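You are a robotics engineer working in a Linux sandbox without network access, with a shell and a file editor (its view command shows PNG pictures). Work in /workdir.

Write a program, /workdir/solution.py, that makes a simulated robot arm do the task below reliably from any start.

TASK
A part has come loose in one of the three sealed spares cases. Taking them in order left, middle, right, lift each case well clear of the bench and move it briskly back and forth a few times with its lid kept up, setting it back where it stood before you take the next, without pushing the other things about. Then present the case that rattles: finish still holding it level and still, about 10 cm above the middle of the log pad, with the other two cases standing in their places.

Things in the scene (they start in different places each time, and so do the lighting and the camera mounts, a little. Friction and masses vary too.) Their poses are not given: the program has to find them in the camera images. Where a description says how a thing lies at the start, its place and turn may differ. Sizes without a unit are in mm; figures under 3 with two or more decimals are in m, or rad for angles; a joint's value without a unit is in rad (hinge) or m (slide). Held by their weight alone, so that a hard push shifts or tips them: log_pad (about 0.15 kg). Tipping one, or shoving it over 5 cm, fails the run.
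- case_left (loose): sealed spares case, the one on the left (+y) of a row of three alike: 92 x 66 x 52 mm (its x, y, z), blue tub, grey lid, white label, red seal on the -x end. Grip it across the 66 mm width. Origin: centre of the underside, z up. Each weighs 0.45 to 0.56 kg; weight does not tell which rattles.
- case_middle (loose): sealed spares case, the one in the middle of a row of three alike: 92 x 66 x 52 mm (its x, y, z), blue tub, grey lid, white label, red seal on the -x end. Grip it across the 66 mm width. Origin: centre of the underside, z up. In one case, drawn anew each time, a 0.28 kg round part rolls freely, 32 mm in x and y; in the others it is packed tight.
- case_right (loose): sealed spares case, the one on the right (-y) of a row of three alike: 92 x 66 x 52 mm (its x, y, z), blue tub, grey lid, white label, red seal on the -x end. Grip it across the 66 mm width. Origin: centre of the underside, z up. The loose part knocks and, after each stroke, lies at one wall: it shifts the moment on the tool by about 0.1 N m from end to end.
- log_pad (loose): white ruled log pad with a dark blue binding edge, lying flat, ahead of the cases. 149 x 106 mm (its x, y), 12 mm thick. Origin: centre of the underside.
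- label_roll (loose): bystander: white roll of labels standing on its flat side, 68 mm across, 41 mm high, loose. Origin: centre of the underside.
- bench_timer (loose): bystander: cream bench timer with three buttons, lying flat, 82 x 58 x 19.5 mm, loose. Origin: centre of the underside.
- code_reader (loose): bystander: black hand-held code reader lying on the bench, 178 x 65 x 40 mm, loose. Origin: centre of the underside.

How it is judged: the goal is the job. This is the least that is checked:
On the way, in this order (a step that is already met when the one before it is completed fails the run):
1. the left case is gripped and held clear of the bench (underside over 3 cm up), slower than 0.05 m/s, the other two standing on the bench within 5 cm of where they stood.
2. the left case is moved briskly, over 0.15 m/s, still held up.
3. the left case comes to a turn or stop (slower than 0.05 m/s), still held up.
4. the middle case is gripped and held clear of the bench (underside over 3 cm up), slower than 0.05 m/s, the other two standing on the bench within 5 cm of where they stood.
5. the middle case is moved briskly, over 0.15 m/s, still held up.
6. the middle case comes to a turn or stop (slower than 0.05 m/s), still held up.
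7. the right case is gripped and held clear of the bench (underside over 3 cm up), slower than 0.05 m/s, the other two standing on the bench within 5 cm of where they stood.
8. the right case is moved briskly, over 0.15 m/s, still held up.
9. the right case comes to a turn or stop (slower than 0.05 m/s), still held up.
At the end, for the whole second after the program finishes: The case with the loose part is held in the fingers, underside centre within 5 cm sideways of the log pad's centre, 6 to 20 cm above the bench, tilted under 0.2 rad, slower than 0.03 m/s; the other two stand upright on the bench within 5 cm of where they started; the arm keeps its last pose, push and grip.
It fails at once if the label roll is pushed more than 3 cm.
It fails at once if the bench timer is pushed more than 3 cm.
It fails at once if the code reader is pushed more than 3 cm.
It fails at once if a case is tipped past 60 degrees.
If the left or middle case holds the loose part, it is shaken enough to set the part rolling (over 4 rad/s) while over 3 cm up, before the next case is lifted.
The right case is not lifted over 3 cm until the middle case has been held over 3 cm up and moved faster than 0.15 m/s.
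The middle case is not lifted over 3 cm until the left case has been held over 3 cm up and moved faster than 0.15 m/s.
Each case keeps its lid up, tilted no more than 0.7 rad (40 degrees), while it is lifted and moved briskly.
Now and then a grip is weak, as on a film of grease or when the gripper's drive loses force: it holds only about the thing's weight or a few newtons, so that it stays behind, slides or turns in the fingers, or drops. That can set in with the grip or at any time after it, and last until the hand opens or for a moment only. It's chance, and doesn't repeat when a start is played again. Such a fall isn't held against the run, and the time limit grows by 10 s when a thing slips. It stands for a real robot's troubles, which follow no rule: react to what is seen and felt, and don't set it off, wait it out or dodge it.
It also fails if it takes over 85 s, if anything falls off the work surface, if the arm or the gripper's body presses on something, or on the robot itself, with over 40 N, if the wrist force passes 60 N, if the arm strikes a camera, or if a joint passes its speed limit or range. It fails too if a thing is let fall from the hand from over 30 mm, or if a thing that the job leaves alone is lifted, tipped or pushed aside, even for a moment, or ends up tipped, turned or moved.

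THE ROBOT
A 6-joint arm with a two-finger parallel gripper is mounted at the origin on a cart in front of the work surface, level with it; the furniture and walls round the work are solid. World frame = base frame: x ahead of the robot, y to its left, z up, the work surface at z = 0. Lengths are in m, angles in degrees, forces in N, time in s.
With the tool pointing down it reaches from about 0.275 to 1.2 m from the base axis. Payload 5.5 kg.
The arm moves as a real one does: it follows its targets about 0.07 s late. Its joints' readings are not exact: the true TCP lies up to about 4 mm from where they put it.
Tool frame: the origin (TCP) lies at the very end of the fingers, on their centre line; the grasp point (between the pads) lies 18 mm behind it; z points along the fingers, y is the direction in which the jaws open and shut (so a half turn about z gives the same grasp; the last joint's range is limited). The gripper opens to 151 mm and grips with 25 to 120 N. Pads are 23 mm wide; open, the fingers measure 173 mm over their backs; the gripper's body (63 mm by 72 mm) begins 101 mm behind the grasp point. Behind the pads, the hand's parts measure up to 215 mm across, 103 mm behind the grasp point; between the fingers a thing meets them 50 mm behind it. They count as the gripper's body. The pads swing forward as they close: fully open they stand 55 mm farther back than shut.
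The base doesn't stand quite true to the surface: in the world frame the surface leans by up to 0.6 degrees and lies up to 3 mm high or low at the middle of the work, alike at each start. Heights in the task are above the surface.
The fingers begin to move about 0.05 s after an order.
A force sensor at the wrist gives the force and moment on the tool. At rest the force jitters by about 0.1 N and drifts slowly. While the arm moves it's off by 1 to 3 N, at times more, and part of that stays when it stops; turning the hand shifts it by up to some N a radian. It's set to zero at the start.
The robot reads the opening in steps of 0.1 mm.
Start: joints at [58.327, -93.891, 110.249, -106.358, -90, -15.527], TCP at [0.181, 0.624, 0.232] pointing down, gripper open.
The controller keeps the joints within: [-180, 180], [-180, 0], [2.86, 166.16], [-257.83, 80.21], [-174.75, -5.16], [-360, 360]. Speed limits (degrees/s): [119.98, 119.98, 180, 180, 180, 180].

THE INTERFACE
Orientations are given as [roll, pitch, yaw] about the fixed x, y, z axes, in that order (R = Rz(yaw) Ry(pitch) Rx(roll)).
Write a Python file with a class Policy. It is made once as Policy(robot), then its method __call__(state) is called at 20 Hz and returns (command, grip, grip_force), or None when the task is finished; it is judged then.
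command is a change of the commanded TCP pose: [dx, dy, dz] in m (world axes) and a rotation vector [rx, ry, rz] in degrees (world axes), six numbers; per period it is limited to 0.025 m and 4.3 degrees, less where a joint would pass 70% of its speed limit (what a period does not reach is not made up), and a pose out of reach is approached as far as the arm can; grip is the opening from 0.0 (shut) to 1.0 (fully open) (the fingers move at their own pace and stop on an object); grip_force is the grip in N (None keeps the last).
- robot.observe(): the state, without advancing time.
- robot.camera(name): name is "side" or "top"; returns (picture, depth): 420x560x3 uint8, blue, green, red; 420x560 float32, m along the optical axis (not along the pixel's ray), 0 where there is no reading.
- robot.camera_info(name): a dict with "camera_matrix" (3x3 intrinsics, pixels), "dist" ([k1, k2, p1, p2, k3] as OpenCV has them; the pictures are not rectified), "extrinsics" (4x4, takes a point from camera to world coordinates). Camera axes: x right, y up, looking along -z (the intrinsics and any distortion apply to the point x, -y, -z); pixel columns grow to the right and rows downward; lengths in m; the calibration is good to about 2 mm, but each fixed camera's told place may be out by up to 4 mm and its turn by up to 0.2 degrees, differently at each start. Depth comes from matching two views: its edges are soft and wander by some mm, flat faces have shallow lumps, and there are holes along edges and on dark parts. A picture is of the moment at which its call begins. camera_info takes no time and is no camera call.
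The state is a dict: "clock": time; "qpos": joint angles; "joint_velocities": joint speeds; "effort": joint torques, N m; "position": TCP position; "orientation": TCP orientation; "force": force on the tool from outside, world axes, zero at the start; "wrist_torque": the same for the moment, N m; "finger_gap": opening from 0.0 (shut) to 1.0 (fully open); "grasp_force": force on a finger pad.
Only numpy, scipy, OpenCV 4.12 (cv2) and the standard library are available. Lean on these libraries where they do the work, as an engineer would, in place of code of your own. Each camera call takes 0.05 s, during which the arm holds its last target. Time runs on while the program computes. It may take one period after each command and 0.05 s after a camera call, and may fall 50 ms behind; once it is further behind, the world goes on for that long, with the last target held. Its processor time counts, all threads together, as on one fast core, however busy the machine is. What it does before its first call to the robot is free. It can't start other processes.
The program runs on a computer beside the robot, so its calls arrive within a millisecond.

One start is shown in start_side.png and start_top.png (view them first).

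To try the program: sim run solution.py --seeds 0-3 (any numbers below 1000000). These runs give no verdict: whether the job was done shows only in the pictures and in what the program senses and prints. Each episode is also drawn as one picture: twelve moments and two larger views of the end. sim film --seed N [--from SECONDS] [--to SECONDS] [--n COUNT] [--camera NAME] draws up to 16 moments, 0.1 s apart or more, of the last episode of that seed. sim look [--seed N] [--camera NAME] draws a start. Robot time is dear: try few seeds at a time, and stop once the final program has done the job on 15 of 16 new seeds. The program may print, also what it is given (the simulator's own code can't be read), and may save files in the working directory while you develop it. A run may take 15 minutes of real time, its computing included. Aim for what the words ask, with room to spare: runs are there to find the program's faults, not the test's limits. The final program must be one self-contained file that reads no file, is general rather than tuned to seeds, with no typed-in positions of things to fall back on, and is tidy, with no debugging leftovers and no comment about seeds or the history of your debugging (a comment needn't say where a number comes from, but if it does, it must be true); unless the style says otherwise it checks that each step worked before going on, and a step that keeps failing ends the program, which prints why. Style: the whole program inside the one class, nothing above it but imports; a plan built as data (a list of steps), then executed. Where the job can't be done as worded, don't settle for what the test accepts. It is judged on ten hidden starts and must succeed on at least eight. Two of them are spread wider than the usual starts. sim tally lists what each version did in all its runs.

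View /workdir/start_side.png

View /workdir/start_top.png

```bash
cd /workdir; ls -la; sim --help; sim run --help; sim look --help; sim film --help; nproc; python3 -V
```

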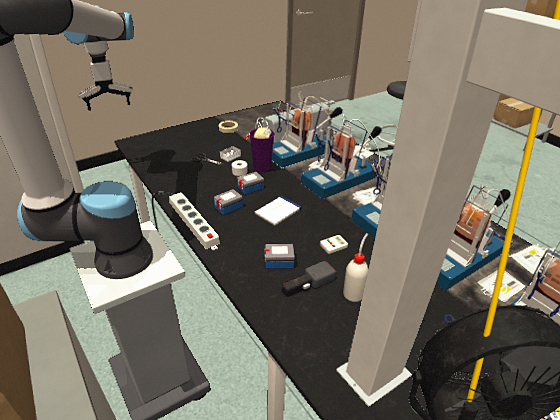

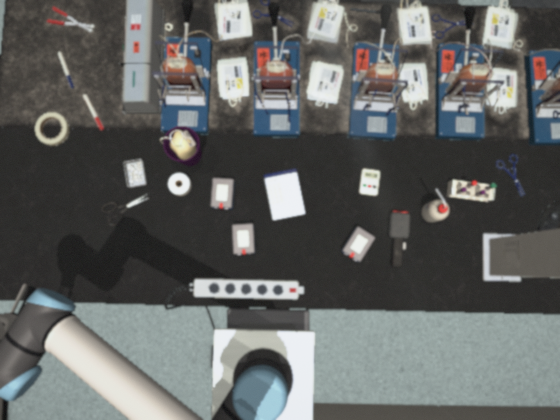

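```text
total 732
drwxr-xr-x  3 agent agent   4096 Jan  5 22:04 .
drwxr-xr-x 23 root  root    4096 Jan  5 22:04 ..
drwxr-xr-x  2 agent agent   4096 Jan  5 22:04 pics
-rw-r--r--  1 agent agent 406412 Jan  1  1970 start_side.png
-rw-r--r--  1 agent agent 326074 Jan  1  1970 start_top.png
usage: sim [-h] {run,look,film,tally} ...

positional arguments:
  {run,look,film,tally}

options:
  -h, --help            show this help message and exit
usage: sim run [-h] [--seeds SEEDS] [--film] program

positional arguments:
  program

options:
  -h, --help     show this help message and exit
  --seeds SEEDS
  --film
usage: sim look [-h] [--seed SEED] [--camera CAMERA]

options:
  -h, --help       show this help message and exit
  --seed SEED
  --camera CAMERA
usage: sim film [-h] [--seed SEED] [--from START] [--to STOP] [--n N]
                [--camera CAMERA]

options:
  -h, --help       show this help message and exit
  --seed SEED
  --from START
  --to STOP
  --n N
  --camera CAMERA
4
Python 3.13.15
```

```bash
cd /workdir; mkdir -p data; cat > dump.py <<'E'
import numpy as np, pickle, time
class Policy:
    def __init__(s, robot):
        s.r=robot
    def __call__(s, st):
        d={'st':st}
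        for n in ('top','side'):
            d[n]=[s.r.camera(n) for _ in range(3)]; d[n+'_info']=s.r.camera_info(n)
        pickle.dump(d,open('data/d_%d.pkl'%time.time_ns(),'wb'))
        print(st, d['top_info'], d['side_info'])
        return None
E
time sim run dump.py --seeds 0-1; ls data pics; sim look --seed 2
```

```text
seed 0: ran (1.6 s)
  peaks (forces smoothed over 0.04 s; joint_speed as a share of its limit): {'wrist_N': 0.03, 'joint_speed': 0.0}
  printed:
    {'clock': 0.0, 'qpos': array([  58.32661343,  -93.89085379,  110.24946012, -106.35796458,
            -90.00025621,  -15.52842978]), 'joint_velocities': array([ 0.0878705 , -0.05524093, -0.13506063, -0.09731765, -0.13286563,
            0.00351025]), 'effort': array([ 7.22915264e-02, -4.00158986e+01, -4.73089110e+01, -4.60390571e+00,
            1.50742800e-03,  1.39571317e-02]), 'position': array([0.18076509, 0.62436487, 0.23200258]), 'orientation': array([1.79999925e+02, 6.86908330e-04, 7.38550432e+01]), 'force': array([0., 0., 0.]), 'wrist_torque': array([-7.32330783e-05, -1.03041281e-03,  6.23307424e-04]), 'grasp_force': 0.0, 'finger_gap': 0.9996684350132626} {'camera_matrix': array([[576.9692751 ,   0.        , 285.16985195],
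           [  0.        , 576.9692751 , 215.28954471],
           [  0.        ,   0.        ,   1.        ]]), 'dist': array([-0.04381086,  0.        ,  0.        ,  0.        ,  0.        ]), 'extrinsics': array([[ 0.00408642,  0.99611263, -0.08799386,  0.36256616],
           [-0.99994929,  0.00488032,  0.0088089 , -0.01954022],
           [ 0.0092041 ,  0.0879534 ,  0.99608207,  1.83610149],
           [ 0.        ,  0.        ,  0.        ,  1.        ]])} {'camera_matrix': array([[407.91512043,   0.        , 268.35541256],
           [  0.        , 407.91512043, 212.71552871],
           [  0.        ,   0.        ,   1.        ]]), 'dist': array([-0.09004413,  0.        ,  0.        ,  0.        ,  0.        ]), 'extrinsics': array([[ 0.82806994,  0.33869161, -0.44675293, -0.16154006],
           [-0.56049113,  0.48274301, -0.67291076, -1.06703511],
           [-0.01224238,  0.80761822,  0.58957861,  0.91844599],
           [ 0.        ,  0.        ,  0.        ,  1.        ]])}
seed 1: ran (1.6 s)
  peaks (forces smoothed over 0.04 s; joint_speed as a share of its limit): {'wrist_N': 0.03, 'joint_speed': 0.0}
  printed:
    {'clock': 0.0, 'qpos': array([  58.32720551,  -93.89031118,  110.2486344 , -106.35855393,
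            -90.00008896,  -15.52686369]), 'joint_velocities': array([-0.02976992,  0.02768737, -0.10996996, -0.03359632,  0.19449096,
            0.15194545]), 'effort': array([ 7.98591700e-02, -4.00616601e+01, -4.72916390e+01, -4.59872317e+00,
            4.00704556e-02,  3.24957889e-02]), 'position': array([0.18076429, 0.62437814, 0.2320075 ]), 'orientation': array([ 1.79999853e+02, -1.98476373e-04,  7.38540692e+01]), 'force': array([0., 0., 0.]), 'wrist_torque': array([0.01194307, 0.00796159, 0.00450028]), 'grasp_force': 0.0, 'finger_gap': 0.9996684350132626} {'camera_matrix': array([[576.9692751 ,   0.        , 285.16985195],
           [  0.        , 576.9692751 , 215.28954471],
           [  0.        ,   0.        ,   1.        ]]), 'dist': array([-0.04381086,  0.        ,  0.        ,  0.        ,  0.        ]), 'extrinsics': array([[-0.01936931,  0.99736845, -0.06986417,  0.36482159],
           [-0.99974613, -0.01851616,  0.0128386 , -0.03100788],
           [ 0.0115112 ,  0.07009511,  0.99747389,  1.83329905],
           [ 0.        ,  0.        ,  0.        ,  1.        ]])} {'camera_matrix': array([[407.91512043,   0.        , 268.35541256],
           [  0.        , 407.91512043, 212.71552871],
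           [  0.        ,   0.        ,   1.        ]]), 'dist': array([-0.09004413,  0.        ,  0.        ,  0.        ,  0.        ]), 'extrinsics': array([[ 0.83522979,  0.33835933, -0.43347913, -0.14405901],
           [-0.54989749,  0.51107322, -0.66061859, -1.06165753],
           [-0.00198689,  0.79013741,  0.61292652,  0.94140185],
           [ 0.        ,  0.        ,  0.        ,  1.        ]])}
2 run
data:
d_1799187112854800984.pkl
d_1799187112936361769.pkl

pics:
picture: /workdir/pics/look_1.png

real	0m8.030s
user	0m0.027s
sys	0m0.010s
```

```bash
cd /workdir; sed -i '/print/d' dump.py; sim run dump.py --seeds 2-15 | tail -1; cat > v.py <<'E'
import pickle,glob,cv2,numpy as np
fs=sorted(glob.glob('data/d_*'))
ims=[];ims2=[]
for f in fs:
    d=pickle.load(open(f,'rb'))
    ims.append(d['top'][0][0][90:340,90:490]); ims2.append(d['side'][0][0][100:350,90:490])
m=lambda ims:np.vstack([np.hstack(ims[i:i+4]) for i in range(0,16,4)])
cv2.imwrite('pics/tops.png',m(ims));cv2.imwrite('pics/sides.png',m(ims2))
E
python3 v.py
```

View /workdir/pics/tops.png

View /workdir/pics/sides.png

```text
14 run
```

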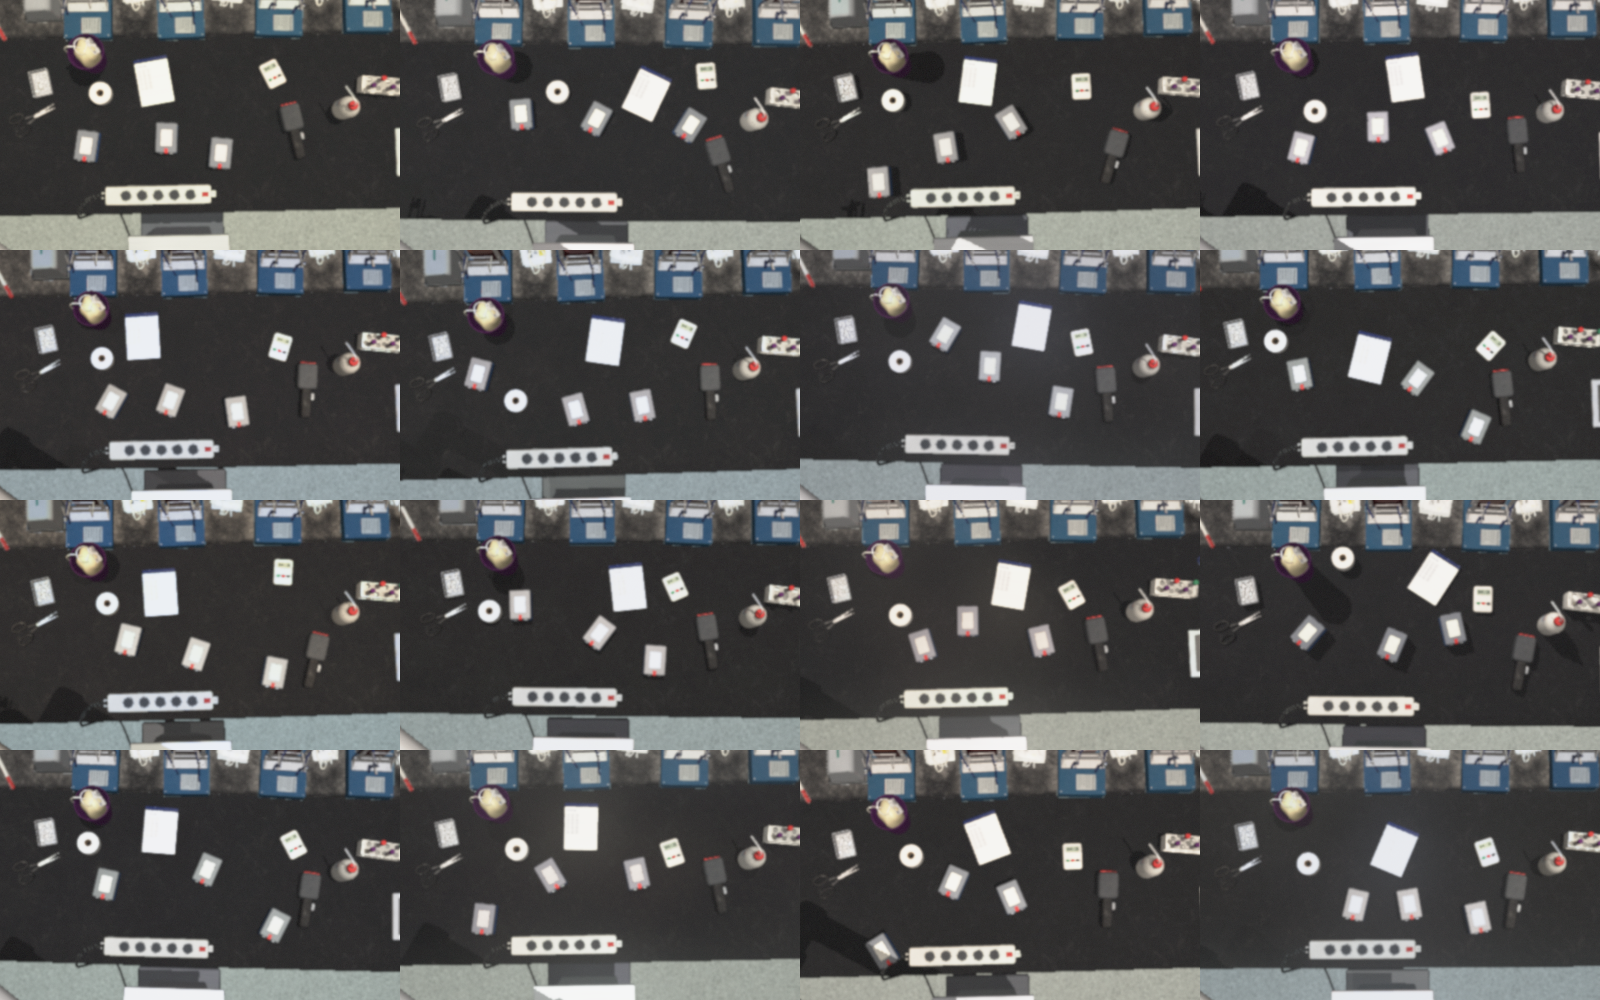

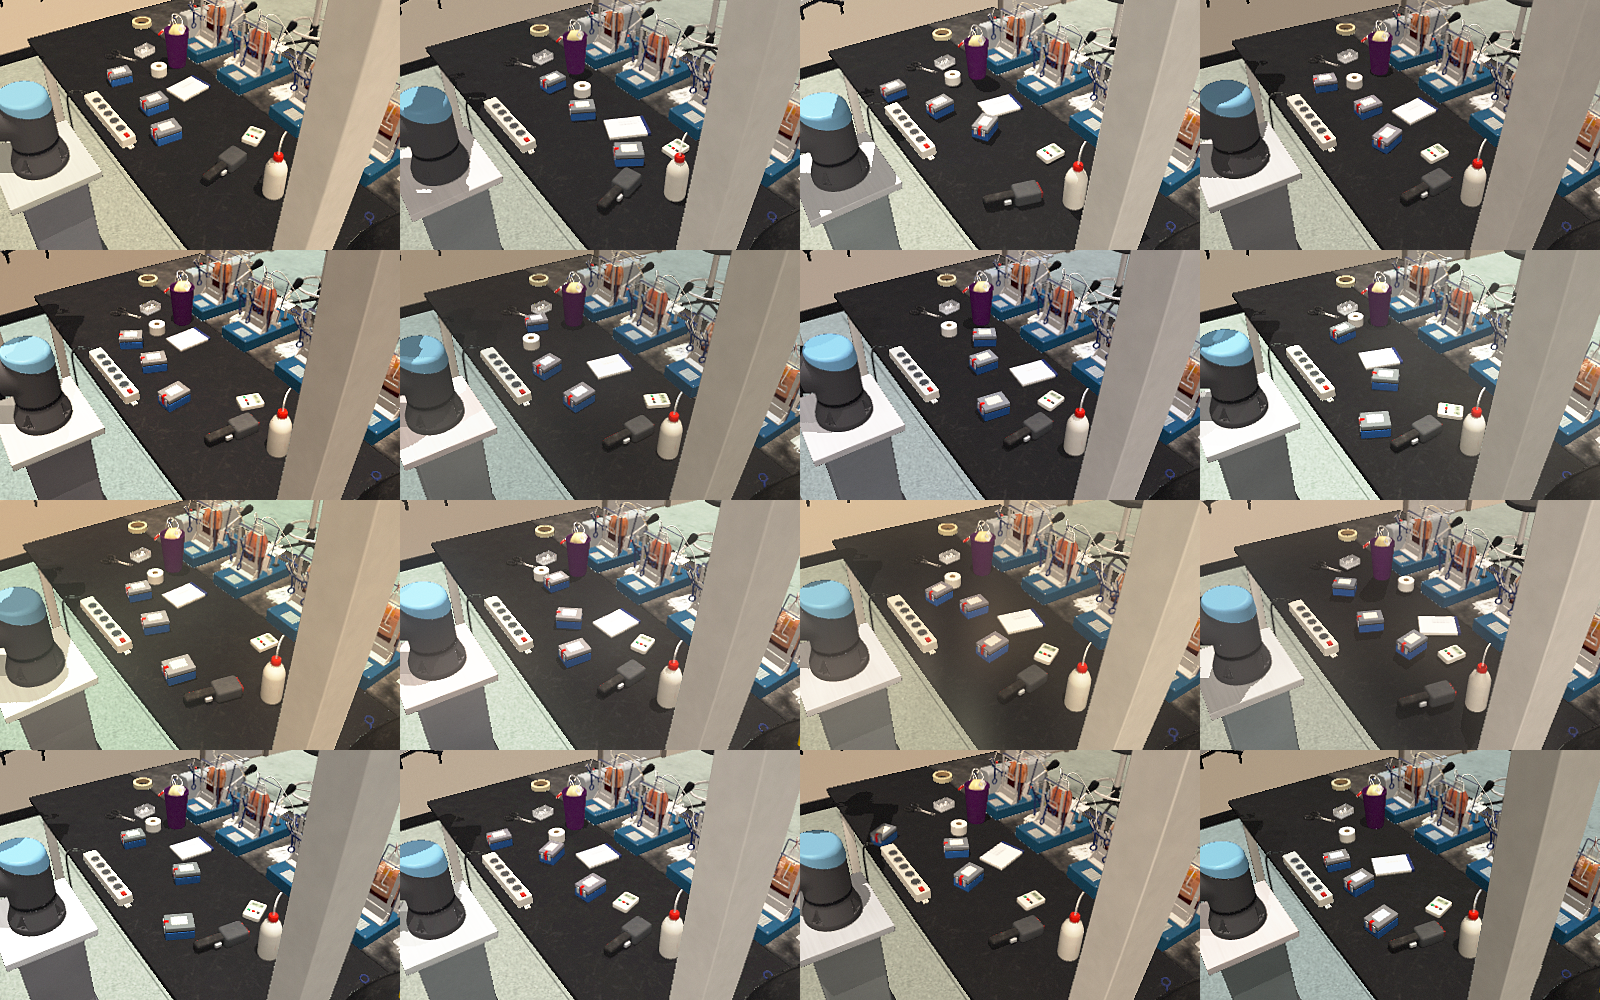

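```bash
cd /workdir; cat > common.py <<'E'
import pickle,glob,cv2,numpy as np
fs=sorted(glob.glob('data/d_*'))
def load(i): return pickle.load(open(fs[i],'rb'))
def rays(info):
    u,v=np.meshgrid(np.arange(560.),np.arange(420.))
    n=cv2.undistortPoints(np.stack([u,v],-1).reshape(-1,1,2),info['camera_matrix'],info['dist']).reshape(420,560,2)
    return np.dstack([n[...,0],-n[...,1],-np.ones((420,560))])@info['extrinsics'][:3,:3].T
def cloud(d,n,k=0):
    i=d[n+'_info']; return rays(i)*d[n][k][1][...,None]+i['extrinsics'][:3,3]
E
cat > v2.py <<'E'
from common import *
rows=[]
for i in (9,14,1):
    d=load(i); P=cloud(d,'top'); z=P[...,2]
    h=cv2.applyColorMap(np.clip((z+.01)/.09*255,0,255).astype(np.uint8),cv2.COLORMAP_JET); h[d['top'][0][1]==0]=0
    c=lambda a:cv2.resize(a[130:310,140:460],None,fx=3,fy=3,interpolation=cv2.INTER_NEAREST)
    rows.append(np.hstack([c(d['top'][0][0]),c(h)]))
    a,b=d['top'][0][1],d['top'][1][1]; m=(a>0)&(b>0); print(np.median(abs(a-b)[m]), np.std(d['top'][0][0].astype(float)-d['top'][1][0]))
    print(P[145,187],P[205,440],P[287,250],P[255,520],P[100,280],P[250,400])
cv2.imwrite('pics/h.png',np.vstack(rows))
rows=[]
for i in (9,14,1):
    d=load(i); P=cloud(d,'side'); z=P[...,2]
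    h=cv2.applyColorMap(np.clip((z+.01)/.09*255,0,255).astype(np.uint8),cv2.COLORMAP_JET); h[d['side'][0][1]==0]=0
    c=lambda a:cv2.resize(a[130:310,120:400],None,fx=3,fy=3,interpolation=cv2.INTER_NEAREST)
    rows.append(np.hstack([c(d['side'][0][0]),c(h)]))
cv2.imwrite('pics/h2.png',np.vstack(rows))
E
python3 v2.py
```

View /workdir/pics/h.png

View /workdir/pics/h2.png

```text
0.005231321 1.5561373650822232
[0.70116897 0.25683106 0.19212477] [ 0.53956932 -0.501816    0.12646486] [0.28474342 0.07448364 0.03167591] [ 0.38853588 -0.71423263  0.19605544] [ 0.87652324 -0.01310965  0.06944914] [ 0.4059599  -0.39803339  0.03153242]
0.005137086 1.5483256785429131
[0.72440261 0.23950451 0.16392559] [ 0.5334352  -0.50636921  0.13054591] [0.3023204  0.06966776 0.01766012] [ 0.37749847 -0.71174985  0.19456383] [ 0.87430413 -0.03722739  0.09830615] [ 0.40647898 -0.40265138  0.02347987]
0.005153656 1.4959684704485474
[0.71177906 0.25171733 0.18616743] [ 0.54830054 -0.5023412   0.11273466] [0.29795355 0.07262884 0.03592835] [ 0.39668468 -0.71431655  0.18151851] [ 0.88038863 -0.01747922  0.07267992] [ 0.41447071 -0.39571066  0.03269899]
```

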